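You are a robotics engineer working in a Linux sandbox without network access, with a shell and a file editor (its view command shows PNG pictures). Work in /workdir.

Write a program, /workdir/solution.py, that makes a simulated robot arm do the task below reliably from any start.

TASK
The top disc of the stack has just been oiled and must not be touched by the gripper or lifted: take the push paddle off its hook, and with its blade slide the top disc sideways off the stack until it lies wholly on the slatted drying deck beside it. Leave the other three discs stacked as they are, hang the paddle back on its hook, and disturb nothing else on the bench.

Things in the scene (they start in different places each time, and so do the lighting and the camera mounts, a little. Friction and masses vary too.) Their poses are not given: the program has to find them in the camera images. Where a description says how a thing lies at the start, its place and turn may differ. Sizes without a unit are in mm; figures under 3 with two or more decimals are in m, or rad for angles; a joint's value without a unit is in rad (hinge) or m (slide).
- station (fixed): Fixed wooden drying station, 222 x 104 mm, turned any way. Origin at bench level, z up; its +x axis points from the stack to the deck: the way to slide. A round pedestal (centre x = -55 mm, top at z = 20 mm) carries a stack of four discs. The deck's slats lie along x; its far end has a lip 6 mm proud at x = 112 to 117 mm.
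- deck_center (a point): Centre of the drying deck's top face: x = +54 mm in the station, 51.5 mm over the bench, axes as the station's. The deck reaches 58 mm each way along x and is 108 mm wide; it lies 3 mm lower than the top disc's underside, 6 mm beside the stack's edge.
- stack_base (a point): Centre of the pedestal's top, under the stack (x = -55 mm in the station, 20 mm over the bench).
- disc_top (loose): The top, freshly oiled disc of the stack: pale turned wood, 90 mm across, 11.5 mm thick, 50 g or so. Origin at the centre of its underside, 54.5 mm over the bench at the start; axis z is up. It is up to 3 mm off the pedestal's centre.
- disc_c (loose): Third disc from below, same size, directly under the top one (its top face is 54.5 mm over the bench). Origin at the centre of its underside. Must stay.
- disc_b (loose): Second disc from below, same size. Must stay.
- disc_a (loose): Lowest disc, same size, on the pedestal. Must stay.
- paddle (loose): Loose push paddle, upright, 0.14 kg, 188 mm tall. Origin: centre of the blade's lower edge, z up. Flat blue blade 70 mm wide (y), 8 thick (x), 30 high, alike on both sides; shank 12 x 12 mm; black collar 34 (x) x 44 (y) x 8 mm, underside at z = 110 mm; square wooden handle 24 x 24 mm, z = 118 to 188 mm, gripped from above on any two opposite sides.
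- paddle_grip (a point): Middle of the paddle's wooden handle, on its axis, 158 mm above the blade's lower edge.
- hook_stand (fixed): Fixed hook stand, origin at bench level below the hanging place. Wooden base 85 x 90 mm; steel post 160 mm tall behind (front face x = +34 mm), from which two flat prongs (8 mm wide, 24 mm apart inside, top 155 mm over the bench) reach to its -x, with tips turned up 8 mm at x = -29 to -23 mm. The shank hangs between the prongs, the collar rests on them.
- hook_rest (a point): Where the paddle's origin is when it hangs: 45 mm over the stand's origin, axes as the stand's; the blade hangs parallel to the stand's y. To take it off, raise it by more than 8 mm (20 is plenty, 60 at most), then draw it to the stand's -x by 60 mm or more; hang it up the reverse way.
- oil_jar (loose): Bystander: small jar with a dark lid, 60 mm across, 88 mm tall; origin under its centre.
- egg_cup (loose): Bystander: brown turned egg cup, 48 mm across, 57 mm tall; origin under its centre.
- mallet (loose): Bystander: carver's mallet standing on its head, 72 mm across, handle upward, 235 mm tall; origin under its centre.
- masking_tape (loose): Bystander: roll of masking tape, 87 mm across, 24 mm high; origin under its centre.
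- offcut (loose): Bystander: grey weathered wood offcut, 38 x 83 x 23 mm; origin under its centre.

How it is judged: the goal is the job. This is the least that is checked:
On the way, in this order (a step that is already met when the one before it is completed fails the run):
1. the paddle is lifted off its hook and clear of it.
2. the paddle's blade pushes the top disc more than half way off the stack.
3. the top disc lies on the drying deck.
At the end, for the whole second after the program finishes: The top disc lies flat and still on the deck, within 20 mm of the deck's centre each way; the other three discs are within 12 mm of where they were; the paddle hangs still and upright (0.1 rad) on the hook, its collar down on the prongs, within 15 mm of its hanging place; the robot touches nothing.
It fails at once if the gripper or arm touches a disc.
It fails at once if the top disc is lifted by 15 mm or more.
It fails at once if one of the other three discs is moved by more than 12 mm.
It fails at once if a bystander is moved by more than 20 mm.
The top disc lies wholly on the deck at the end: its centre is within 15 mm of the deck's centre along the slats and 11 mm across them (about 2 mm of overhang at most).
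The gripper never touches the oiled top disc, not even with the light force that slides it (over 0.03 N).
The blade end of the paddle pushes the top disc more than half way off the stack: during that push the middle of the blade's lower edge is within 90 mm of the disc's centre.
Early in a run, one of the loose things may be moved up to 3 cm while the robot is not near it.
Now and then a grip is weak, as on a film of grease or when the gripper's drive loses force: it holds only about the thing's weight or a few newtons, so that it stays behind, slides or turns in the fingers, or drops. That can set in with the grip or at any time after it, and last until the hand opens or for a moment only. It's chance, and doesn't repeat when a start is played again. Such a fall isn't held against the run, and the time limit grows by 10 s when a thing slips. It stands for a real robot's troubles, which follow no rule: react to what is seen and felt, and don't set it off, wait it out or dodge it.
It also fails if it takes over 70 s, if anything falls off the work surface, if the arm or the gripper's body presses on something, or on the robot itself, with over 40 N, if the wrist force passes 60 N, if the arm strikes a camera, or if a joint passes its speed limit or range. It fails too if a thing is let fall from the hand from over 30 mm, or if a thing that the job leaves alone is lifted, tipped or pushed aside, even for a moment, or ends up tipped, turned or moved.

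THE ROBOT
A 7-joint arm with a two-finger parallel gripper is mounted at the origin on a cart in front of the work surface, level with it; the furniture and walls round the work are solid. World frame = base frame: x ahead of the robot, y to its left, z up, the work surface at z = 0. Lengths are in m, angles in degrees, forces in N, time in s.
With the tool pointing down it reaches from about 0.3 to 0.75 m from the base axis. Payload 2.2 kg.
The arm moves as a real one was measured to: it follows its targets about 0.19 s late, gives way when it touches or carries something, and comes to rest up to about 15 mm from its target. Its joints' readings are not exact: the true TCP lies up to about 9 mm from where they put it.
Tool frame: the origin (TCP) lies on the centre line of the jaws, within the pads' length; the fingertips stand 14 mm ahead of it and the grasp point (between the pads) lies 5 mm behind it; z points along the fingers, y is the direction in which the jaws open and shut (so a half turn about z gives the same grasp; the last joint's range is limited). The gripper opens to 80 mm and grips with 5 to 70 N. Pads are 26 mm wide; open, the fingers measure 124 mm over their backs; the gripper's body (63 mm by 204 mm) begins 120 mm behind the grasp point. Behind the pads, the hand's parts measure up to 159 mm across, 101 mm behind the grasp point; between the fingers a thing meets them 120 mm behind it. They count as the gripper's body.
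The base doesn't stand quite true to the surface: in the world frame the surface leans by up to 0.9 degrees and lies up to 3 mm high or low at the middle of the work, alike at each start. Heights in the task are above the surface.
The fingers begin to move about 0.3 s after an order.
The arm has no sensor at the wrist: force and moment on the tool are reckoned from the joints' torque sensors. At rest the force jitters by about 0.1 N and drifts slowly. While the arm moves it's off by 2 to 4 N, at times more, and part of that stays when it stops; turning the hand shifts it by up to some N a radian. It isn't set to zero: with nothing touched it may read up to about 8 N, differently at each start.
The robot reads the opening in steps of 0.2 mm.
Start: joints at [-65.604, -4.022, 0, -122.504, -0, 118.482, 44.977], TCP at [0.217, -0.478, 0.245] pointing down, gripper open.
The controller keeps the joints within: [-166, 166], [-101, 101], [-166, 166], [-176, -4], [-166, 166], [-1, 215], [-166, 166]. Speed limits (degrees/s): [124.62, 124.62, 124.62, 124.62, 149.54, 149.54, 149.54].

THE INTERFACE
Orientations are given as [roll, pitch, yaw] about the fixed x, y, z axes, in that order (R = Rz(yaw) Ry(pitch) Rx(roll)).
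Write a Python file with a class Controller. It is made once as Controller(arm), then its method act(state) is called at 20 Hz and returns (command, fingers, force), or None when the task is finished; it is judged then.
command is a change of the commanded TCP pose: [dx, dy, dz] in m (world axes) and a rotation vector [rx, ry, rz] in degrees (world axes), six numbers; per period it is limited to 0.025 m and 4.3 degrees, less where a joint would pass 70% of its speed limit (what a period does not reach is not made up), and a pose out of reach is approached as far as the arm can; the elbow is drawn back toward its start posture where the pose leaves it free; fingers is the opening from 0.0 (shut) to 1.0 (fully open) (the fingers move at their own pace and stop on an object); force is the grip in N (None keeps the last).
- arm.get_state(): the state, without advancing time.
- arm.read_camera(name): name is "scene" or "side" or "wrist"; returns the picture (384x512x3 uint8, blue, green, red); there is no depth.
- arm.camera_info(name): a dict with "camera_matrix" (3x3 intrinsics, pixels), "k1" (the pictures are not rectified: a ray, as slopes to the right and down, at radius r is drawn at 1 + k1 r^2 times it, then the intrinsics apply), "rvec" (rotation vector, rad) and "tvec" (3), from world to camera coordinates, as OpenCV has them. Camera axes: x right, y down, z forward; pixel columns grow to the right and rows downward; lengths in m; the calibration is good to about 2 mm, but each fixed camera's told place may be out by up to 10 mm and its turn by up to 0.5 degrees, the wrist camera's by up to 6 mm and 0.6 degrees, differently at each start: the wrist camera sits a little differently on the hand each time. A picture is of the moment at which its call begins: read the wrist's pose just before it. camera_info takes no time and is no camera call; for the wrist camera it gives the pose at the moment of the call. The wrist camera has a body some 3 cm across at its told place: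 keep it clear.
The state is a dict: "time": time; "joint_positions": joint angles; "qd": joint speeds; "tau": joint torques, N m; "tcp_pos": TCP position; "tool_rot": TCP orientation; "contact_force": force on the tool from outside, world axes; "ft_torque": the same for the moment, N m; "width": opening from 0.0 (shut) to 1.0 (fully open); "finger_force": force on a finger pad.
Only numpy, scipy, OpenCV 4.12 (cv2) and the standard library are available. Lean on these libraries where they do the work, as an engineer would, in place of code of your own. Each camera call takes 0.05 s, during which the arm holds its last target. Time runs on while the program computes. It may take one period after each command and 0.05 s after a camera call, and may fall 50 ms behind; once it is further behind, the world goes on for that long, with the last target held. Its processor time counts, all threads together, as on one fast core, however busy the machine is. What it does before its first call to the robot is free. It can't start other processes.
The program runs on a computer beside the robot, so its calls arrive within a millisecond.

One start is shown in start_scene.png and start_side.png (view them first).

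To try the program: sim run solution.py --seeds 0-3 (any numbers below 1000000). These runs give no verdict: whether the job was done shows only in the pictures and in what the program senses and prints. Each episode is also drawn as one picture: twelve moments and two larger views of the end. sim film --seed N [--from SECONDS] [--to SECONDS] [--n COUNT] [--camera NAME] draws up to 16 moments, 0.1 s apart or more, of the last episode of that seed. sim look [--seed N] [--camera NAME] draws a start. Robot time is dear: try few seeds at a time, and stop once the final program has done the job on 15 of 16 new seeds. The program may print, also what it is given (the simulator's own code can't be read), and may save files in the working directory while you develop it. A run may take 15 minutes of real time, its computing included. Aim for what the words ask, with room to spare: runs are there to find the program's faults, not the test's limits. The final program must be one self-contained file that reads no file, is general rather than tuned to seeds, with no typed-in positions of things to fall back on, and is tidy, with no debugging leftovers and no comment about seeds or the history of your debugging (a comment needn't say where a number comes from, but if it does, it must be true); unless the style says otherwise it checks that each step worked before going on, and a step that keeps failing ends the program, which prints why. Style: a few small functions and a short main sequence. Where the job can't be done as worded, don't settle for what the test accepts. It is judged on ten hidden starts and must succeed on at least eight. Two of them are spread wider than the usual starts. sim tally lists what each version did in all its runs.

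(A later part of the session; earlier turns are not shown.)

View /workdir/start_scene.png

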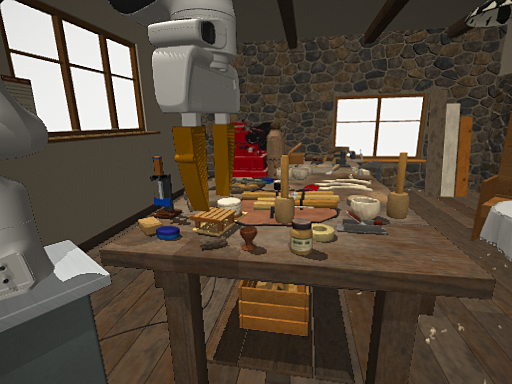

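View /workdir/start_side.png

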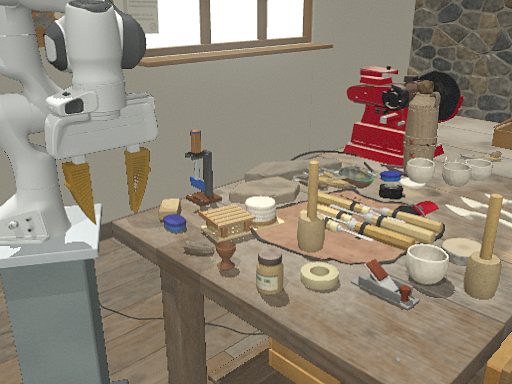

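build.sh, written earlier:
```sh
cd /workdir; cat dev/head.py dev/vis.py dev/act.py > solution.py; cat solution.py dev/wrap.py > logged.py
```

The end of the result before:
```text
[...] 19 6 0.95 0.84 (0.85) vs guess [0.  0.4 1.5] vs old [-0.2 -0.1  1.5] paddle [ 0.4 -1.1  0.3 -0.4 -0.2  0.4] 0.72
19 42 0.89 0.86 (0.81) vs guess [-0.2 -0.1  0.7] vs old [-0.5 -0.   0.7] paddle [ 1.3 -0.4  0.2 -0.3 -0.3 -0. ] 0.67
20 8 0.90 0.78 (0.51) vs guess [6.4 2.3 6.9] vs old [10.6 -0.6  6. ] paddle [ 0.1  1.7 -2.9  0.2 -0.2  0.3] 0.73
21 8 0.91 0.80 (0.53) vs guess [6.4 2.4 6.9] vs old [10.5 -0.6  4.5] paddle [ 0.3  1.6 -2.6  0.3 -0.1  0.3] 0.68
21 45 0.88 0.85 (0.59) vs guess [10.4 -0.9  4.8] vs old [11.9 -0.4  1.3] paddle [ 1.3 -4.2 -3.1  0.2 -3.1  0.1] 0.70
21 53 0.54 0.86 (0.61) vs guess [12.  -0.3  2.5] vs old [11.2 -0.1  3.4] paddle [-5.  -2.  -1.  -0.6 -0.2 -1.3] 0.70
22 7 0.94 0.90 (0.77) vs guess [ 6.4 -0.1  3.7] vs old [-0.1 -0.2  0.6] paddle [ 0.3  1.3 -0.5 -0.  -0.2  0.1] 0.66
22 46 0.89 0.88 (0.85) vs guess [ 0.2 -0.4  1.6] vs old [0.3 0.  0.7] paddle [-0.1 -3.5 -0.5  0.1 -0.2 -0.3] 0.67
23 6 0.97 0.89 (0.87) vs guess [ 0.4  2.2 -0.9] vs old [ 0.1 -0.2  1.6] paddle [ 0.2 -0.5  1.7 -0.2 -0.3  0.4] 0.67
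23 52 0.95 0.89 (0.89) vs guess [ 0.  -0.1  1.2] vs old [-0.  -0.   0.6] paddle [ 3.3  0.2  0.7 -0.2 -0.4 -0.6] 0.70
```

```bash
cd /workdir && sh dev/build.sh; awk 'length>100{print FILENAME": "FNR": "$0}' solution.py; cat solution.py
```

```text
solution.py: 611:     stand, support = locate(view.behind(PADDLE, paddle), STAND, guess, (18, 6), (3, 3, 3, .7, .7, 3))
"""Slide the oiled top disc onto the drying deck with the paddle, then hang the paddle up.

Everything is found with the wrist camera, by fitting edge models to its pictures.  The
blade's height is taken by touching the deck.  The paddle is watched while it is held.
Poses are 4x4 matrices in metres; shapes, offsets and speeds are written in mm.
"""
import copy
import itertools
from collections import deque

import cv2
import numpy as np
from scipy import fft
from scipy.optimize import least_squares
from scipy.spatial.transform import Rotation

MM = 1e-3
inv = np.linalg.inv


# ---------------------------------------------------------------- geometry

def frame(position=(0, 0, 0), turn=(0, 0, 0)):
    """4x4 pose from a position and a rotation vector in degrees."""
    pose = np.eye(4)
    pose[:3, :3] = Rotation.from_rotvec(turn, degrees=True).as_matrix()
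    pose[:3, 3] = position
    return pose


def shift(x=0, y=0, z=0, yaw=0):
    """Pose from an offset in mm and a turn about z in degrees."""
    return frame(np.array([x, y, z]) * MM, (0, 0, yaw))


def apply(pose, points):
    return points @ pose[:3, :3].T + pose[:3, 3]


def heading(pose):
    return np.degrees(np.arctan2(pose[1, 0], pose[0, 0]))


def bearing(pose):
    return np.degrees(np.arctan2(pose[1, 3], pose[0, 3]))


def upright(pose):
    return frame(pose[:3, 3], (0, 0, heading(pose)))


def place_in(parent, pose):
    """Where a pose's origin lies in a parent frame, in mm."""
    return apply(inv(parent), pose[:3, 3]) / MM


def difference(a, b):
    """What takes pose b to pose a: offset (m) and rotation vector (degrees), outer axes."""
    turn = Rotation.from_matrix(a[:3, :3] @ b[:3, :3].T).as_rotvec(degrees=True)
    return np.r_[a[:3, 3] - b[:3, 3], turn]


def moved(pose, step):
    """The inverse of difference()."""
    result = frame(pose[:3, 3] + step[:3], step[3:])
    result[:3, :3] = result[:3, :3] @ pose[:3, :3]
    return result


def shorten(step, limits):
    """Limit the length of a step's offset and of its turn."""
    return np.concatenate([part * min(1, limit / (np.linalg.norm(part) + 1e-12))
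                           for part, limit in zip(np.split(step, 2), limits)])


# ---------------------------------------------------------------- shapes (mm)

# An edge is (start, end, normal, normal, tint).  With two face normals it is used only where
# it is an outline.  The tint weighs blue, green and red so that the inside comes out higher.
NONE, BLUISH, PALE, DARK = (0, 0, 0), (0.7, 0, -0.7), (0.9, 0, -0.35), (-0.6, -0.6, -0.6)


def box_edges(box, tint=NONE):
    centre, half = np.reshape(box, (3, 2)).mean(1), np.diff(box)[::2] / 2
    edges = []
    for axis, s, t in itertools.product(range(3), (-1, 1), (-1, 1)):
        along, u, v = np.roll(np.eye(3), -axis, axis=0) * [[1], [s], [t]]
        edges.append((centre + half * (u + v - along), centre + half * (u + v + along), u, v, tint))
    return edges


def top_edges(*boxes):
    return [(a, b, NONE, NONE, NONE) for box in boxes for a, b, *_ in box_edges(box)
            if np.allclose([a[2], b[2]], box[5])]


def rim_edges(x, z, face=NONE, radius=43.5):
    """The edge of a disc's top face, inside its rounded side."""
    angles = np.linspace(0, 2 * np.pi, 61)
    ring, centre = np.c_[np.cos(angles), np.sin(angles), 0 * angles], np.array([x, 0, z])
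    return [(centre + radius * a, centre + radius * b, a, face, PALE)
            for a, b in zip(ring, ring[1:])]


class Shape:
    """Points along a thing's edges, and the boxes (x0, x1, y0, y1, z0, z1) that hide them."""

    def __init__(self, edges=(), boxes=(), spacing=3, pivot=0):
        rows = []
        for a, b, *rest in np.array(edges, float):
            length = np.linalg.norm(b - a)
            points = np.linspace(a, b, 2 * max(1, int(length / spacing)) + 1)[1::2]
            rows += [(point * MM, (b - a) / length, *rest) for point in points]
        columns = np.reshape(rows, (-1, 5, 3)).swapaxes(0, 1)
        self.points, self.tangents, *self.faces, self.tints = columns
        self.boxes = (np.reshape(boxes, (-1, 3, 2)) + [0.2, -0.2]) * MM
        self.pivot = shift(z=pivot)

    def hides(self, pose, eye, points):
        """Which of the points lie behind this shape, seen from the eye."""
        eye, points = apply(inv(pose), eye), apply(inv(pose), points)
        cuts = (self.boxes - eye[:, None]) / ((points - eye)[:, None, :, None] + 1e-12)
        enter, leave = cuts.min(3).max(2), cuts.max(3).min(2)
        return ((enter < leave) & (enter < 1) & (leave > 0)).any(1)


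DECK_X, DECK_Z, STACK_X, STACK_Z = 54, 51.5, -55, 54.5
DISC_RADIUS, DISC_THICKNESS = 45, 11.5
REST_Z, GRIP_Z = 45, 140    # the hanging blade over the bench; the TCP over the blade's edge

SLATS = [(-4, 112, y - 9, y + 9, 47, DECK_Z) for y in (-45, -22.5, 0, 22.5, 45)]
LIP = (112, 117, -54, 54, 47, 57.5)
BASE, POST = (-20, 65, -45, 45, 0, 12), (34, 48, -18, 18, 12, 160)
PRONGS = [(-29, 34, y - 4, y + 4, 150, 155) for y in (-16, 16)]
BLADE, SHANK = (-4, 4, -35, 35, 0, 30), (-6, 6, -6, 6, 30, 110)
COLLAR, HANDLE = (-17, 17, -22, 22, 110, 118), (-11.7, 11.7, -11.7, 11.7, 118, 188)
BAND = (-12.6, 12.6, -12.6, 12.6, 181, 185)

DISC = Shape(rim_edges(0, DISC_THICKNESS))
STACKED_DISC = Shape(rim_edges(0, DISC_THICKNESS, face=(0, 0, 1)))  # its far side only
# The few edges across the slats fix the deck's place along them, so they count threefold.
DECK = Shape([edge for edge in top_edges(*SLATS, LIP)
              for _ in range(3 if edge[0][0] == edge[1][0] else 1)], SLATS + [LIP], spacing=6)
STAND = Shape(top_edges(BASE, POST, *PRONGS), [BASE, POST] + PRONGS, pivot=155)
PADDLE = Shape(box_edges(BLADE, BLUISH) + box_edges(BAND, BLUISH) + box_edges(COLLAR, DARK)
               + [edge for edge in box_edges(HANDLE) if edge[0][2] == edge[1][2]],
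               [BLADE, SHANK, COLLAR, HANDLE, BAND], spacing=2, pivot=GRIP_Z)
FINGER = Shape(boxes=[(-12, 12, 1, 1 + 0.68 * h, -100, 19 - h) for h in (8, 20, 35, 50, 70)])
FINGERTIPS = Shape([((11.5, y, 14), end, NONE, NONE, NONE) for y in (-40.8, 40.8)
                    for end in ((-9, y, 14), (10.6, 1.4 * y, -10))], spacing=1)

# What the first search looks for, seen from high above: outlines and tinted spots.
STATION = Shape(top_edges(*SLATS) + 2 * rim_edges(STACK_X, 66))
STATION_SPOTS = [(x + dx, y, z, warmth) for x, z, warmth in ((STACK_X, 66, -1), (DECK_X, DECK_Z, 1))
                 for dx in (-30, 0, 30) for y in (-22, 0, 22)]
LOADED_STAND = Shape(top_edges(BASE) + 2 * top_edges(
    POST, (-17, 17, -22, 22, 155, 160), (-12.5, 12.5, -12.5, 12.5, 160, 232)))
STAND_SPOTS = [spot for s in (-1, 1) for spot in (
    (5, 5 * s, 232, 1), (-5, 5 * s, 232, 1), (57, 37 * s, 12, 1), (25, 37 * s, 12, 1),
    (41, 4 * s, 160, -1), (41, 12 * s, 160, -1), (12, 18 * s, 160, -1), (-12, 18 * s, 160, -1))]


# ---------------------------------------------------------------- vision

class View:
    """A picture, the camera's pose, and the (shape, pose) pairs that stand in the way."""

    def __init__(self, image, info, camera, blockers=()):
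        self.image, self.camera, self.blockers = image.astype(np.float32), camera, list(blockers)
        self.matrix, self.k1 = np.array(info["camera_matrix"]), info["k1"]

    def behind(self, shape, pose):
        """The same view with one more thing in the way."""
        view = copy.copy(self)
        view.blockers = self.blockers + [(shape, pose)]
        return view

    def project(self, points):
        local = apply(inv(self.camera), points)
        slopes = local[..., :2] / local[..., 2:]
        slopes *= 1 + self.k1 * np.minimum((slopes ** 2).sum(-1, keepdims=True), 3)
        return slopes * self.matrix.diagonal()[:2] + self.matrix[:2, 2]

    def sample(self, pixels):
        return cv2.remap(self.image, pixels.astype(np.float32), None, cv2.INTER_LINEAR,
                         borderMode=cv2.BORDER_REPLICATE)

    def sees(self, points, blockers=()):
        pixels = self.project(points)
        seen = ((pixels > 3) & (pixels < np.array(self.image.shape[1::-1]) - 4)).all(1)
        for shape, pose in [*self.blockers, *blockers]:
            seen &= ~shape.hides(pose, self.camera[:3, 3], points)
        return seen


def features(image):
    """Per pixel, and little changed by shade: the edge direction (doubled angle) and warmth."""
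    level = np.log(image + 8)
    gx, gy = (cv2.Sobel(level, -1, *order, scale=1 / 8) for order in ((1, 0), (0, 1)))
    xx, yy, xy = (gx * gx).sum(2), (gy * gy).sum(2), (gx * gy).sum(2)
    energy = xx + yy + 0.02
    warmth = np.clip(3 * (level[..., 2] - level[..., 0] - 0.35), -1, 1)
    return cv2.GaussianBlur(np.dstack([(xx - yy) / energy, 2 * xy / energy, warmth]), (0, 0), 0.6)


def search(view, outline, spots, cell=3 * MM, size=(200, 300)):
    """Best pose of an upright thing on the bench in view, as (score, pose).

    The picture is rectified at each height of the outline and correlated with its edge
    directions and with its spots: (x, y, z, +1 if wood-coloured or -1 if neutral)."""
    origin = view.camera[:2, 3] - np.array(size) * cell / 2
    grid = origin + np.dstack(np.indices(size)) * cell
    spots = np.array(spots, float)
    points = np.r_[outline.points, spots[:, :3] * MM]
    heights, level = np.unique(points[:, 2].round(4), return_inverse=True)
    fields = []
    for z in heights:
        pixels = view.project(np.dstack([grid, np.full(size, z)]))
        inside = ((pixels > 0) & (pixels < view.image.shape[1::-1])).all(2, keepdims=True)
        fields.append(features(view.sample(pixels)) * inside)
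    spectra = fft.rfft2(np.moveaxis(fields, 3, 1))
    edges = len(outline.points)
    weights = np.zeros((len(points), 3), np.float32)
    weights[edges:, 2] = 0.3 * spots[:, 3] / len(spots)
    best = (-np.inf, None)
    for yaw in range(0, 360, 6):
        angle = 2 * (np.arctan2(outline.tangents[:, 1], outline.tangents[:, 0]) + np.radians(yaw))
        weights[:edges, :2] = np.c_[np.cos(angle), -np.sin(angle)] / edges
        i, j, _ = np.rint(-apply(shift(yaw=yaw), points) / cell).astype(int).T
        kernels = np.zeros((len(heights), 3, *size), np.float32)
        np.add.at(kernels, (level, slice(None), i, j), weights)
        score = fft.irfft2((spectra * fft.rfft2(kernels)).sum((0, 1)))
        if score.max() > best[0]:
            best = (score.max(), frame([*grid.reshape(-1, 2)[score.argmax()], 0], (0, 0, yaw)))
    return best


def visible_edges(view, shape, pose):
    """Indices of the shape's edge points that should show in the picture."""
    sight = shape.points - apply(inv(pose), view.camera[:3, 3])
    first, second = ((face * sight).sum(1) for face in shape.faces)
    outline = np.flatnonzero(first * second <= 0)
    return outline[view.sees(apply(pose, shape.points[outline]), [(shape, pose)])]


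def match_edges(view, shape, pose, seen, reach):
    """Look across each edge, up to reach pixels, for the picture's: (pixels, normals, strength)."""
    points, tints = shape.points[seen], shape.tints[seen]
    pixels = view.project(apply(pose, points))
    along, outward = (view.project(apply(pose, points + way[seen] * MM)) - pixels
                      for way in (shape.tangents, sum(shape.faces)))
    along /= np.linalg.norm(along, axis=1, keepdims=True) + 1e-9
    normals = along[:, ::-1] * [1, -1]
    normals[(normals * outward).sum(1) < 0] *= -1
    steps = np.arange(-reach - 1, reach + 1.1, 0.5)
    rays = pixels[:, None] + steps[:, None] * normals[:, None]
    profile = sum(view.sample(rays + k * along[:, None]) for k in (-1, 0, 1)) / 3
    fall = (profile[:, :-2] - profile[:, 2:]) / (profile.mean((1, 2), keepdims=True) + 15)
    slope = np.where(tints.any(1)[:, None], np.maximum((fall * tints[:, None]).sum(2), 0),
                     np.linalg.norm(fall, axis=2))
    left, middle, right, steps = slope[:, :-2], slope[:, 1:-1], slope[:, 2:], steps[2:-2]
    offsets = steps + 0.25 * (right - left) / np.maximum(2 * middle - left - right, 1e-6)
    merit = np.sqrt(middle) * (middle >= np.maximum(left, right)) / (1 + (steps / reach) ** 2)
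    pick = np.arange(len(points)), merit.argmax(1)
    found = pixels + np.clip(offsets[pick], -reach, reach)[:, None] * normals
    return found, normals, np.clip(middle[pick] / 0.15, 0, 1) * (merit[pick] > 0)


def fit(view, shape, guess, spread, reaches):
    """Refine a pose on the picture's edges; spread is its uncertainty (3 x mm, 3 x degrees).

    There is one round for each reach, the distance in pixels over which edges are matched.
    Returns the pose and its support: the share of the visible edges that the picture bears out."""
    spread = np.array(spread) * [MM, MM, MM, 1, 1, 1]
    anchor, back = guess @ shape.pivot, inv(shape.pivot)

    def place(x):
        return anchor @ frame(x[:3] * spread[:3], x[3:] * spread[3:]) @ back

    def misses(x):
        return ((view.project(apply(place(x), shape.points[seen])) - found) * normals).sum(1)

    def residuals(x):
        miss = misses(x)
        return np.r_[0.7 * strength * miss / (1 + (4 * miss / reach) ** 2) ** 0.35, x]

    x = np.zeros(6)
    for reach in reaches:
        seen = visible_edges(view, shape, place(x))
        if len(seen) < 10:
            return guess, 0.0
        found, normals, strength = match_edges(view, shape, place(x), seen, reach)
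        x = least_squares(residuals, x, method="lm", max_nfev=30, ftol=1e-3).x
    return place(x), np.mean(strength * (abs(misses(x)) < 1))


def best_fit(view, shape, guesses, spread, reaches):
    """The best supported of the fits from several guesses."""
    return max((fit(view, shape, guess, spread, reaches) for guess in guesses), key=lambda f: f[1])


def likeliest(view, shape, poses, count):
    """The few poses whose edges have the most to show for them in the picture."""
    def evidence(pose):
        seen = visible_edges(view, shape, pose)
        return match_edges(view, shape, pose, seen, 2)[2].mean() if len(seen) else 0

    return sorted(poses, key=evidence)[-count:]


def locate(view, shape, guess, span, spread):
    """Fit a shape that lies up to span (x, y) mm from a guess."""
    xs, ys = (np.arange(-half, half + 1, 3) for half in span)
    guesses = likeliest(view, shape, [guess @ shift(x, y) for x in xs for y in ys], 4)
    return best_fit(view, shape, guesses, spread, (6, 4, 3, 2))


def camera_on_hand(image, info, tool):
    """The wrist camera's pose in the tool frame, corrected on the open fingers' tips."""
    told = inv(tool) @ inv(frame(info["tvec"], np.degrees(info["rvec"])))
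    saturation = cv2.cvtColor(image, cv2.COLOR_BGR2HSV)[..., 1]
    view = View(cv2.merge([np.clip(saturation, 120, 190) - 120] * 3), info, told)
    error, support = fit(view, FINGERTIPS, np.eye(4), (5, 5, 5, .01, .01, .3), (18, 12, 5, 2))
    return inv(error) @ told if support > 0.7 else told


# ---------------------------------------------------------------- the arm
< truncated lines 329-452 >
...addle slipped."""
        start = self.goal if self.grip is None else self.goal @ self.grip
        step = difference(pose, start)
        turn = wrist_angle(self.aim(pose)) - wrist_angle(self.goal) + bearing(pose) - bearing(start)
        if abs(turn - step[5]) > 180:   # the short way round would pass the last joint's limit
            step[3:] *= 1 - 360 / np.linalg.norm(step[3:])
        duration = max(np.linalg.norm(step[:3]) / MM / speed + 0.25, np.linalg.norm(step[3:]) / 55)
        force, slips = np.array(self.state["contact_force"]), len(self.slips)
        clock, last = 0, self.time - PERIOD
        while clock < duration + (1.5 if settle else 0):
            clock, last = clock + min(self.time - last, 2 * PERIOD), self.time
            share = min(1, clock / duration)
            waypoint = moved(start, step * (share - 0.7 * np.sin(2 * np.pi * share) / (2 * np.pi)))
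            yield from self.tick(self.aim(waypoint))
            if np.linalg.norm(self.state["contact_force"] - force) > bump:
                raise Bump("the arm ran into something")
            if len(self.slips) > slips:
                return waypoint
            miss = np.linalg.norm(difference(self.goal, self.tool)[:3]) / MM
            if clock > duration + 0.3 and miss < settle:
                break
        return None

    def move(self, pose, speed=250, settle=0, bump=BUMP_FORCE):
        """Take the held paddle, or else the tool, to a pose, within settle mm if that is given.

        After a slip the paddle is gripped afresh if there is a place to set it down, and it is
        put back on its path before the move goes on."""
        legs = [(pose, speed, settle)]
        for _ in range(15):
            slipped_at = yield from self.glide(*legs[-1], bump)
            if slipped_at is None:
                legs.pop()
                if not legs:
                    return
                continue
            if len(legs) == 1:
                legs.append((slipped_at, 80, 3))
            if self.slack or sum(self.slips) > 4:
                yield from self.land()
        raise Failure("the paddle keeps slipping")

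    def set_fingers(self, opening):
        """Order an opening and wait until the fingers have stopped."""
        self.opening = opening
        yield from self.wait(0.4, (0, 0, 0))
        for _ in range(30):
            gap = self.gap
            yield from self.tick(self.goal, (0, 0, 0))
            if abs(self.gap - gap) < 0.3:
                break

    def close_on(self, paddle):
        """Grip the paddle, which stands or hangs at a pose below or between the fingers."""
        paddle = self.facing(paddle)
        yield from self.move(paddle @ GRASP, 130, settle=2)
        yield from self.set_fingers(0)
        if abs(self.gap - 23) > 4:
            raise Failure("the fingers missed the handle")
        view = self.look()
        guesses = likeliest(view, PADDLE, [self.tool @ inv(GRASP) @ seat for seat in SEATS], 5)
        paddle, _ = best_fit(view, PADDLE, guesses, GRIPPED, (6, 4, 2))
        paddle, self.support = fit(view, PADDLE, paddle, GRIPPED, (4, 3, 2))
        if self.support < 0.6:
            raise Failure("the paddle is not seen between the fingers")
        self.grip, self.slips = inv(self.tool) @ paddle, []

    def touch_down(self, depth):
        """Lower the paddle by up to depth mm; returns whether it came to rest on something.

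        It has if the arm stalls against a force, or if the handle slides up in the fingers."""
        start, grip, heights, forces = self.goal, self.grip, [], []
        lowered, felt, pushed_up = 0, False, False
        while not (felt or pushed_up) and lowered < depth + 35:
            lowered += TOUCH_SPEED * PERIOD
            yield from self.tick(shift(z=-lowered) @ start, (1, 1, 0))
            heights.append(self.tool[2, 3] / MM)
            forces.append(self.state["contact_force"][2])
            if len(forces) > 8:
                stalled = heights[-4] - heights[-1] < 1
                felt = stalled and forces[-1] - np.median(forces[:9]) > TOUCH_FORCE
            pushed_up = place_in(grip, self.grip)[2] > 4
            if heights[0] - heights[-1] > depth:
                break
        self.goal = shift(z=place_in(upright(self.goal), self.tool)[2]) @ self.goal
        self.history.extend([(self.time, self.goal)] * self.history.maxlen)
        self.watch_paddle()
        return felt or place_in(grip, self.grip)[2] > 4

    def set_down(self, depth):
        """Touch down and, if the grip has slipped, renew it while the fingers cage the handle."""
        rests = yield from self.touch_down(depth)
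        if rests and self.slips:
            print(f"{self.time:.1f} s: gripping afresh")
            paddle, self.grip = upright(self.tool @ self.grip), None
            yield from self.set_fingers(0.5)
            yield from self.close_on(paddle)
        return rests

    def land(self):
        """Stop, and set the paddle down if it is just above one of the known supports."""
        for landing, radius, headroom in self.landings:
            x, y, z = place_in(landing, self.tool @ self.grip)
            if np.hypot(x, y) < radius and z < headroom:
                yield from self.wait(2 * LAG)
                yield from self.set_down(max(0, place_in(landing, self.tool @ self.grip)[2]) + 14)
                return

    def facing(self, pose):
        """Of a paddle pose and its half turn, the nearer one that the last joint can reach."""
        def cost(option):
            angle = wrist_angle(option @ GRASP)
            return abs(angle) > 130, abs(angle - wrist_angle(self.goal))

        return min(pose, pose @ shift(yaw=180), key=cost)


# ---------------------------------------------------------------- the job

VIEWPOINTS = [shift(x, y, 420) @ TOOL_DOWN
              for x, y in ((450, -310), (450, 30), (540, 130), (560, -150), (500, -420))]
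CARRY_Z, CLEAR_Z = 255, 88          # blade heights: over the mallet, over the stack
PUSH_Z = (60, 57.8)                 # above the third disc, sinking as the top one drops 3 mm
LIFT, DRAW = 28, 70                 # the way off the hook
REACH = DISC_RADIUS + 4             # from the blade's middle to the centre of the disc it pushes


def survey(robot):
    """Find the station and the hook stand from above."""
    things = ((STATION, STATION_SPOTS), (LOADED_STAND, STAND_SPOTS))
    scores, poses = [0, 0], [None, None]
    yield from robot.move(shift(60, 30, 110) @ robot.goal, 400)
    for count, viewpoint in enumerate(VIEWPOINTS, 1):
        yield from robot.move(viewpoint, 400)
        yield from robot.wait(0.3)
        view = robot.look()
        for i, (outline, spots) in enumerate(things):
            score, guess = search(view, outline, spots)
            if score > scores[i]:
                scores[i] = score
                poses[i], _ = fit(view, outline, guess, (5, 5, 4, .3, .3, 3), (5, 3, 2))
        if count >= 2 and scores[0] > 0.6 and scores[1] > 0.5:
            break
    if min(scores) < 0.38:
        raise Failure("the station or the hook stand is not to be seen")
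    return [upright(pose) for pose in poses]


def inspect_hook(robot, stand):
    """Open the hand, go above the hook, and measure the stand and the paddle hanging on it."""
    rest = stand @ shift(z=REST_Z)
    robot.grip = None
    if robot.opening < 1:
        yield from robot.set_fingers(1)
    yield from robot.move(robot.facing(shift(z=85) @ rest) @ GRASP, 300, settle=5)
    view = robot.look()
    paddle, support = locate(view, PADDLE, rest, (18, 15), (4, 4, 4, 2, 2, 4))
    if support < 0.6:
        raise Failure("the paddle is not on its hook")
    guess = upright(paddle) @ shift(z=-REST_Z)
    stand, support = locate(view.behind(PADDLE, paddle), STAND, guess, (18, 6), (3, 3, 3, .7, .7, 3))
    if support < 0.6:
        raise Failure("the hook stand is not seen under the paddle")
    return stand, paddle


def take_paddle(robot, stand):
    """Lift the paddle off its hook.  Returns the stand and the paddle's hanging pose."""
    for attempts_left in (2, 1, 0):
        try:
            stand, paddle = yield from inspect_hook(robot, stand)
            robot.landings = [(stand @ shift(z=REST_Z), 15, 40)]
            yield from robot.close_on(paddle)
            rest = robot.facing(stand @ shift(z=REST_Z))
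            yield from robot.move(shift(z=LIFT) @ rest, 80, settle=4)
            yield from robot.move(before_hook(stand, rest, REST_Z + LIFT), 80)
            yield from robot.move(before_hook(stand, rest, CARRY_Z))
            return stand, rest
        except Failure as failure:
            if not attempts_left or robot.grip is not None:
                raise
            print(f"{robot.time:.1f} s: {failure}; trying again")


def before_hook(stand, rest, z, drawn=DRAW):
    """The hanging pose drawn away from the post, at a blade height."""
    return stand @ shift(-drawn, 0, z - REST_Z) @ inv(stand) @ rest


def gauge_deck(robot, station):
    """The station's pose as seen from close by, and that pose at the height the blade feels."""
    over_deck = robot.facing(station @ shift(20))
    yield from robot.move(shift(z=CARRY_Z) @ over_deck, 300)
    yield from robot.move(shift(z=DECK_Z + 25) @ over_deck, 200, settle=4)
    view = robot.look().behind(PADDLE, robot.tool @ robot.grip)
    station, support = locate(view, DECK, station, (12, 9), (3, 3, 4, .3, .3, 1))
    if support < 0.5 or not (yield from robot.set_down(42)):
        raise Failure("the deck is not where it was seen")
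    level = (robot.tool @ robot.grip)[2, 3] - DECK_Z * MM
    if abs(level - station[2, 3]) > 12 * MM:
        raise Failure("the blade did not touch the deck at its height")
    station = upright(station)
    felt = shift(z=(level - station[2, 3]) / MM) @ station
    robot.landings += [(felt @ shift(DECK_X, 0, DECK_Z), 55, 15),
                       (felt @ shift(STACK_X, 0, STACK_Z), REACH, 15),
                       (felt @ shift(STACK_X - REACH - 16), 18, 70)]
    return station, felt


def find_disc(robot, station, shape, places, z):
    """The centre (mm in the station) of a disc with its underside at z, near one of some x."""
    view = robot.look().behind(PADDLE, robot.tool @ robot.grip)
    disc, support = best_fit(view, shape, [station @ shift(x, 0, z) for x in places],
                             (5, 5, 1, .1, .1, .1), (9, 6, 3, 2))
    return place_in(station, disc)[:2] if support > 0.45 else None


def stroke(robot, station, disc):
    """Push the disc straight from where it lies to the deck's centre."""
    way = [DECK_X, 0] - disc
    line = station @ shift(*disc, yaw=np.clip(np.degrees(np.arctan2(way[1], way[0])), -90, 90))
    side = inv(line) @ robot.facing(line)
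    start, end = -REACH - 14, np.linalg.norm(way) - REACH

    def blade(along, z=None):
        if z is None:
            x = place_in(station, line @ shift(along))[0]
            z = np.interp(x, (STACK_X - DISC_RADIUS, 0), PUSH_Z)
        return line @ shift(along, 0, z) @ side

    yield from robot.move(blade(start, CLEAR_Z), 200, settle=6)
    yield from robot.move(blade(start), 80, settle=1.2)
    yield from robot.move(blade(end), 45, settle=2)
    yield from robot.move(blade(end - 6, 64), 60)
    yield from robot.move(blade(end - 8, CLEAR_Z + 10), 150, settle=8)


def slide_disc(robot, station):
    """Push until the top disc is seen near the deck's centre."""
    station, felt = yield from gauge_deck(robot, station)
    yield from robot.move(shift(z=CLEAR_Z - DECK_Z) @ upright(robot.tool @ robot.grip))
    disc = np.array([STACK_X, 0])
    for _ in range(3):
        yield from stroke(robot, felt, disc)
        seen = find_disc(robot, station, DISC, range(DECK_X, STACK_X + 20, -12), DECK_Z)
        if seen is None:
            print(f"{robot.time:.1f} s: the top disc is not on the deck")
            continue
        disc = seen
        print(f"top disc {np.round(disc - [DECK_X, 0])} mm from the deck's centre")
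        if disc[0] > DECK_X - 9 and abs(disc[1]) < 8:
            return station
    raise Failure("the top disc does not go onto the deck")


def check_stack(robot, station):
    """Report where the disc now on top of the stack lies."""
    disc = find_disc(robot, station, STACKED_DISC, [STACK_X], STACK_Z - DISC_THICKNESS)
    if disc is None:
        print("the rest of the stack could not be checked")
    else:
        print(f"third disc {np.round(disc - [STACK_X, 0])} mm from the pedestal's centre")


def thread_shank(robot, stand, rest):
    """Bring the shank slowly in between the prongs, backing out if it catches on a tip."""
    for _ in range(3):
        yield from robot.move(before_hook(stand, rest, REST_Z + LIFT), 200, settle=4)
        try:
            yield from robot.move(before_hook(stand, rest, REST_Z + LIFT, 44), 60, settle=1.5)
            yield from robot.move(shift(z=LIFT) @ rest, 45, settle=4, bump=9)
            return
        except Bump:
            print(f"{robot.time:.1f} s: the shank caught on the hook")
    raise Failure("the shank does not go between the prongs")


def hang_paddle(robot, stand, rest):
    """Carry the paddle back, lower it onto the prongs, and see that it hangs in its place."""
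    here = upright(robot.tool @ robot.grip)
    yield from robot.move(shift(z=CARRY_Z - place_in(stand, here)[2]) @ here)
    yield from robot.move(before_hook(stand, rest, CARRY_Z), 300)
    yield from thread_shank(robot, stand, rest)
    for attempts_left in (1, 0):
        yield from robot.move(shift(z=14) @ rest, 60, settle=2.5)
        if not (yield from robot.touch_down(30)):
            raise Failure("the collar did not meet the prongs")
        stand, paddle = yield from inspect_hook(robot, stand)
        offset = place_in(stand @ shift(z=REST_Z), paddle)
        print(f"paddle {np.round(offset)} mm from its hanging place")
        if np.linalg.norm(offset) < 11 and paddle[2, 2] > np.cos(0.07):
            return
        if attempts_left:
            yield from robot.close_on(paddle)
    raise Failure("the paddle does not hang in its place")


def job(robot):
    station, stand = yield from survey(robot)
    stand, rest = yield from take_paddle(robot, stand)
    try:
        station = yield from slide_disc(robot, station)
        check_stack(robot, station)
    except Failure as failure:
        if robot.grip is None:
            raise
        print(f"Giving up on the disc: {failure}")
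    yield from hang_paddle(robot, stand, rest)


class Controller:
    def __init__(self, arm):
        self.robot = Robot(arm)
        self.steps = None

    def act(self, state):
        try:
            if self.steps is None:
                self.robot.state, self.steps = state, job(self.robot)
                return next(self.steps)
            return self.steps.send(state)
        except Failure as failure:
            print(f"Stopped: {failure}")
        except StopIteration:
            pass
        return None
```

```bash
cd /workdir && sed -n 325,456p solution.py; cat dev/ed.py dev/wrap.py
```

```text


# ---------------------------------------------------------------- the arm

PERIOD, LAG = 0.05, 0.19            # s per command, and by which the arm follows late
STEP_LIMITS = (0.024, 4.2)          # m and degrees per period
GRIP_FORCE, TOUCH_FORCE, BUMP_FORCE = 50, 5, 22
TOUCH_SPEED = 26                    # mm/s
TOOL_DOWN = frame(turn=(180, 0, 0))
# The tool in the paddle's frame: the jaws close along the push, so the pads bear its moment.
GRASP = shift(z=GRIP_Z, yaw=90) @ TOOL_DOWN
# How freely the paddle is fitted (mm, degrees): as first gripped, and as it slides and turns.
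GRIPPED, SLIPPING = (2, 3, 3, 1, 1, 1.5), (0.5, 0.03, 6, 6, 0.5, 0.5)
# Starting guesses for those two fits.
SEATS = [shift(0, y, z) for y in np.arange(-7.5, 8, 1.5) for z in range(-12, 7, 3)]
SLIPS = [shift(z=GRIP_Z) @ frame(turn=(roll, 0, 0)) @ shift(z=z - GRIP_Z)
         for z in range(-45, 19, 3) for roll in (-9, -4, 0, 4, 9)]


class Failure(Exception):
    """A step did not work."""


class Bump(Failure):
    """A move met more force than it should."""


def wrist_angle(tool):
    """How far the last joint is from the middle of its range at a tool pose, in degrees."""
    return (heading(tool) - bearing(tool) - 45 + 180) % 360 - 180


class Robot:
    """Motion and sensing.  The methods that take time are generators of commands."""

    def __init__(self, arm):
        self.arm, self.state = arm, arm.get_state()
        self.goal = self.sent = self.tool
        self.history = deque([(self.time, self.goal)], maxlen=12)
        self.trim = np.zeros(6)     # learnt offset that cancels the arm's sag and friction
        self.opening = 1.0
        self.grip = None            # the paddle's pose in the tool frame while it is held
        self.slips = []             # mm slid at each slip since the fingers closed
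        self.landings = []          # where it can be set down: (pose, radius, from how high)
        self.watched, self.support = 0.0, 1.0   # when and how well it was last seen
        image = arm.read_camera("wrist")
        self.mount = camera_on_hand(image, arm.camera_info("wrist"), self.tool)

    @property
    def time(self):
        return self.state["time"]

    @property
    def tool(self):
        turn = Rotation.from_euler("xyz", self.state["tool_rot"], degrees=True)
        return frame(self.state["tcp_pos"], turn.as_rotvec(degrees=True))

    @property
    def gap(self):
        return self.state["width"] * 80

    @property
    def slack(self):
        return self.state["finger_force"] < 0.6 * GRIP_FORCE

    def look(self):
        """Take a picture with the wrist camera."""
        self.state = self.arm.get_state()
        image, tool = self.arm.read_camera("wrist"), self.tool
        fingers = [(FINGER, tool @ shift(yaw=yaw) @ shift(y=self.gap / 2)) for yaw in (0, 180)]
        return View(image, self.arm.camera_info("wrist"), tool @ self.mount, fingers)

    def track_paddle(self):
        """The held paddle's pose in the tool frame, searched for widely if it has jumped."""
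        view = self.look()
        expected = self.tool @ self.grip
        pose, support = fit(view, PADDLE, expected, SLIPPING, (6, 3, 2))
        if support < self.support - 0.15:
            guesses = likeliest(view, PADDLE, [expected @ slip for slip in SLIPS], 2)
            pose, support = best_fit(view, PADDLE, guesses + [pose], SLIPPING, (6, 4, 2))
        if self.slips or np.linalg.norm(place_in(expected, pose)) > 8:
            freer, its_support = fit(view, PADDLE, pose, GRIPPED, (5, 3, 2))
            if its_support > support + 0.03:
                pose, support = freer, its_support
        self.support = support
        return inv(self.tool) @ pose if support > 0.55 else self.grip

    def watch_paddle(self):
        """Check that the paddle is still held, and take note if it has slipped."""
        if self.gap < 15:
            self.grip = None
            raise Failure("the paddle fell out of the fingers")
        seen, self.watched = self.track_paddle(), self.time
        offset = place_in(self.grip, seen)
        if abs(offset[2]) > 2 or np.hypot(*offset[:2]) > 5:
            print(f"{self.time:.1f} s: the paddle slipped by {np.round(offset)} mm")
            self.grip = seen
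            self.slips.append(np.linalg.norm(offset))
        elif self.slack and not self.slips:
            print(f"{self.time:.1f} s: the grip has lost its force")
            self.slips.append(0)

    def tick(self, goal, gain=(1, 1, 1)):
        """One period toward a tool pose, trimming out the error that the lag does not explain."""
        due = next((pose for time, pose in reversed(self.history) if time < self.time - LAG),
                   self.history[0][1])
        error = shorten(difference(due, self.tool), (6 * MM, 1.5))
        self.trim = shorten(self.trim + 0.15 * error * [*gain, 1, 1, 1], (20 * MM, 4))
        self.goal = goal
        self.history.append((self.time, goal))
        step = shorten(difference(moved(goal, self.trim), self.sent), STEP_LIMITS)
        self.sent = moved(self.sent, step)
        self.state = yield step, self.opening, GRIP_FORCE
        if self.grip is not None and self.time > self.watched + (0.12 if self.slack else 0.22):
            self.watch_paddle()

    def wait(self, seconds, gain=(1, 1, 1)):
        end = self.time + seconds
        while self.time < end:
            yield from self.tick(self.goal, gain)

    def aim(self, pose):
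        """The tool pose that puts the held paddle, or else the tool itself, at a pose."""
        return pose if self.grip is None else pose @ inv(self.grip)

    def glide(self, pose, speed, settle, bump):
        """Go straight to a pose.  Returns None, or the pose reached when the paddle slipped."""
        start = self.goal if self.grip is None else self.goal @ self.grip
        step = difference(pose, start)
        turn = wrist_angle(self.aim(pose)) - wrist_angle(self.goal) + bearing(pose) - bearing(start)
        if abs(turn - step[5]) > 180:   # the short way round would pass the last joint's limit
            step[3:] *= 1 - 360 / np.linalg.norm(step[3:])
def rep(s,a,b):
    assert a in s,a
    return s.replace(a,b)
def between(s,a,b,new):
    i=s.index(a); j=s.index(b,i); return s[:i]+new+s[j:]

# ---- development logging
import pickle as _pk, time as _t, sys as _sys
np.set_printoptions(precision=2,suppress=True,linewidth=200)
_L=dict(fits=[],ticks=[],imgs=[],watch=[])
_fit=fit; _C=Controller; _R=[None]
_last=[None]
def _img(im):
    if _last[0] is not im: _L['imgs'].append(im.astype(np.uint8)); _last[0]=im
    return len(_L['imgs'])-1
def _by():
    f=_sys._getframe(2)
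    while f.f_code.co_name in('<genexpr>','best_fit','track_paddle'): f=f.f_back
    return f.f_code.co_name
def fit(view,shape,guess,*a,**k):
    p,s=_fit(view,shape,guess,*a,**k)
    name=[n for n,v in globals().items() if v is shape][0]
    if not hasattr(view,'n'): view.n=_img(view.image)
    r=_R[0]
    _L['fits'].append(dict(t=r.time if r else 0,n=view.n,cam=view.camera,K=view.matrix,k1=view.k1,name=name,guess=guess,pose=p,sup=s,by=_by(),tool=r.tool if r else None,width=r.state['width'] if r else 1))
    return p,s
class Controller(_C):
    def __init__(s,arm):
        s.f='data/run_%d.pkl'%(_t.time()*1000); super().__init__(arm); _R[0]=s.robot; print(s.f); s.n=0; import os; os.makedirs(s.f)
    def act(s,st):
        r=s.robot; out=super().act(st)
        _L['ticks'].append(dict(st=st,goal=r.goal,trim=r.trim,grip=r.grip,where=s.where()))
        s.n+=1
        if s.n%10==0 or out is None:
            _pk.dump({k:(v[s.done[k]:] if hasattr(s,'done') else v) for k,v in _L.items()},open(s.f+'/%05d'%s.n,'wb')); s.done={k:len(v) for k,v in _L.items()}
        return out
    def where(s):
        g=s.steps; w=[]
        while g is not None and g.gi_frame: w.append('%s:%d'%(g.gi_code.co_name,g.gi_frame.f_lineno)); g=g.gi_yieldfrom
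        return w
```

```bash
cd /workdir && python3 - <<'E'
from dev.ed import rep
s=open('dev/act.py').read()
s=rep(s,"""    guess = upright(paddle) @ shift(z=-REST_Z)
    stand, support = locate(view.behind(PADDLE, paddle), STAND, guess, (18, 6), (3, 3, 3, .7, .7, 3))
""","""    view, guess = view.behind(PADDLE, paddle), upright(paddle) @ shift(z=-REST_Z)
    stand, support = locate(view, STAND, guess, (18, 6), (3, 3, 3, .7, .7, 3))
""")
open('dev/act.py','w').write(s)
E
sh dev/build.sh; awk 'length>100' solution.py; python3 -m pyflakes solution.py; sim run solution.py --seeds 100-103
```

```text
seed 100: ran (45.48 s, 2.92 s of it while the program computed)
  peaks (forces smoothed over 0.04 s; joint_speed as a share of its limit): {'wrist_N': 6.14, 'joint_speed': 0.45}
  printed:
    top disc [-0. -1.] mm from the deck's centre
    third disc [1. 1.] mm from the pedestal's centre
    paddle [ 1. -2. -0.] mm from its hanging place
seed 101: ran (49.88 s, 3.18 s of it while the program computed)
  peaks (forces smoothed over 0.04 s; joint_speed as a share of its limit): {'wrist_N': 6.34, 'joint_speed': 0.48}
  printed:
    11.2 s: the grip has lost its force
    12.1 s: the paddle slipped by [-1.  0.  2.] mm
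    12.4 s: the paddle slipped by [0. 0. 4.] mm
    12.4 s: gripping afresh
    top disc [-1. -3.] mm from the deck's centre
    third disc [-1. -2.] mm from the pedestal's centre
    paddle [ 2. -1. -0.] mm from its hanging place
seed 102: ran (42.66 s, 2.36 s of it while the program computed)
  peaks (forces smoothed over 0.04 s; joint_speed as a share of its limit): {'wrist_N': 3.73, 'joint_speed': 0.56}
  printed:
    top disc [ 3. -1.] mm from the deck's centre
    third disc [1. 1.] mm from the pedestal's centre
    paddle [ 2. -0.  1.] mm from its hanging place
seed 103: ran (43.27 s, 2.42 s of it while the program computed)
  peaks (forces smoothed over 0.04 s; joint_speed as a share of its limit): {'wrist_N': 5.91, 'joint_speed': 0.59}
  printed:
    top disc [ 2. -2.] mm from the deck's centre
    third disc [1. 3.] mm from the pedestal's centre
    paddle [-0. -2.  1.] mm from its hanging place
seed 100 drawn, picture: /workdir/pics/film_47_100.png
seed 101 drawn, picture: /workdir/pics/film_47_101.png
seed 102 drawn, picture: /workdir/pics/film_47_102.png
seed 103 drawn, picture: /workdir/pics/film_47_103.png
4 run
```

View /workdir/pics/film_47_101.png

View /workdir/pics/film_47_100.png

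View /workdir/pics/film_47_102.png

View /workdir/pics/film_47_103.png

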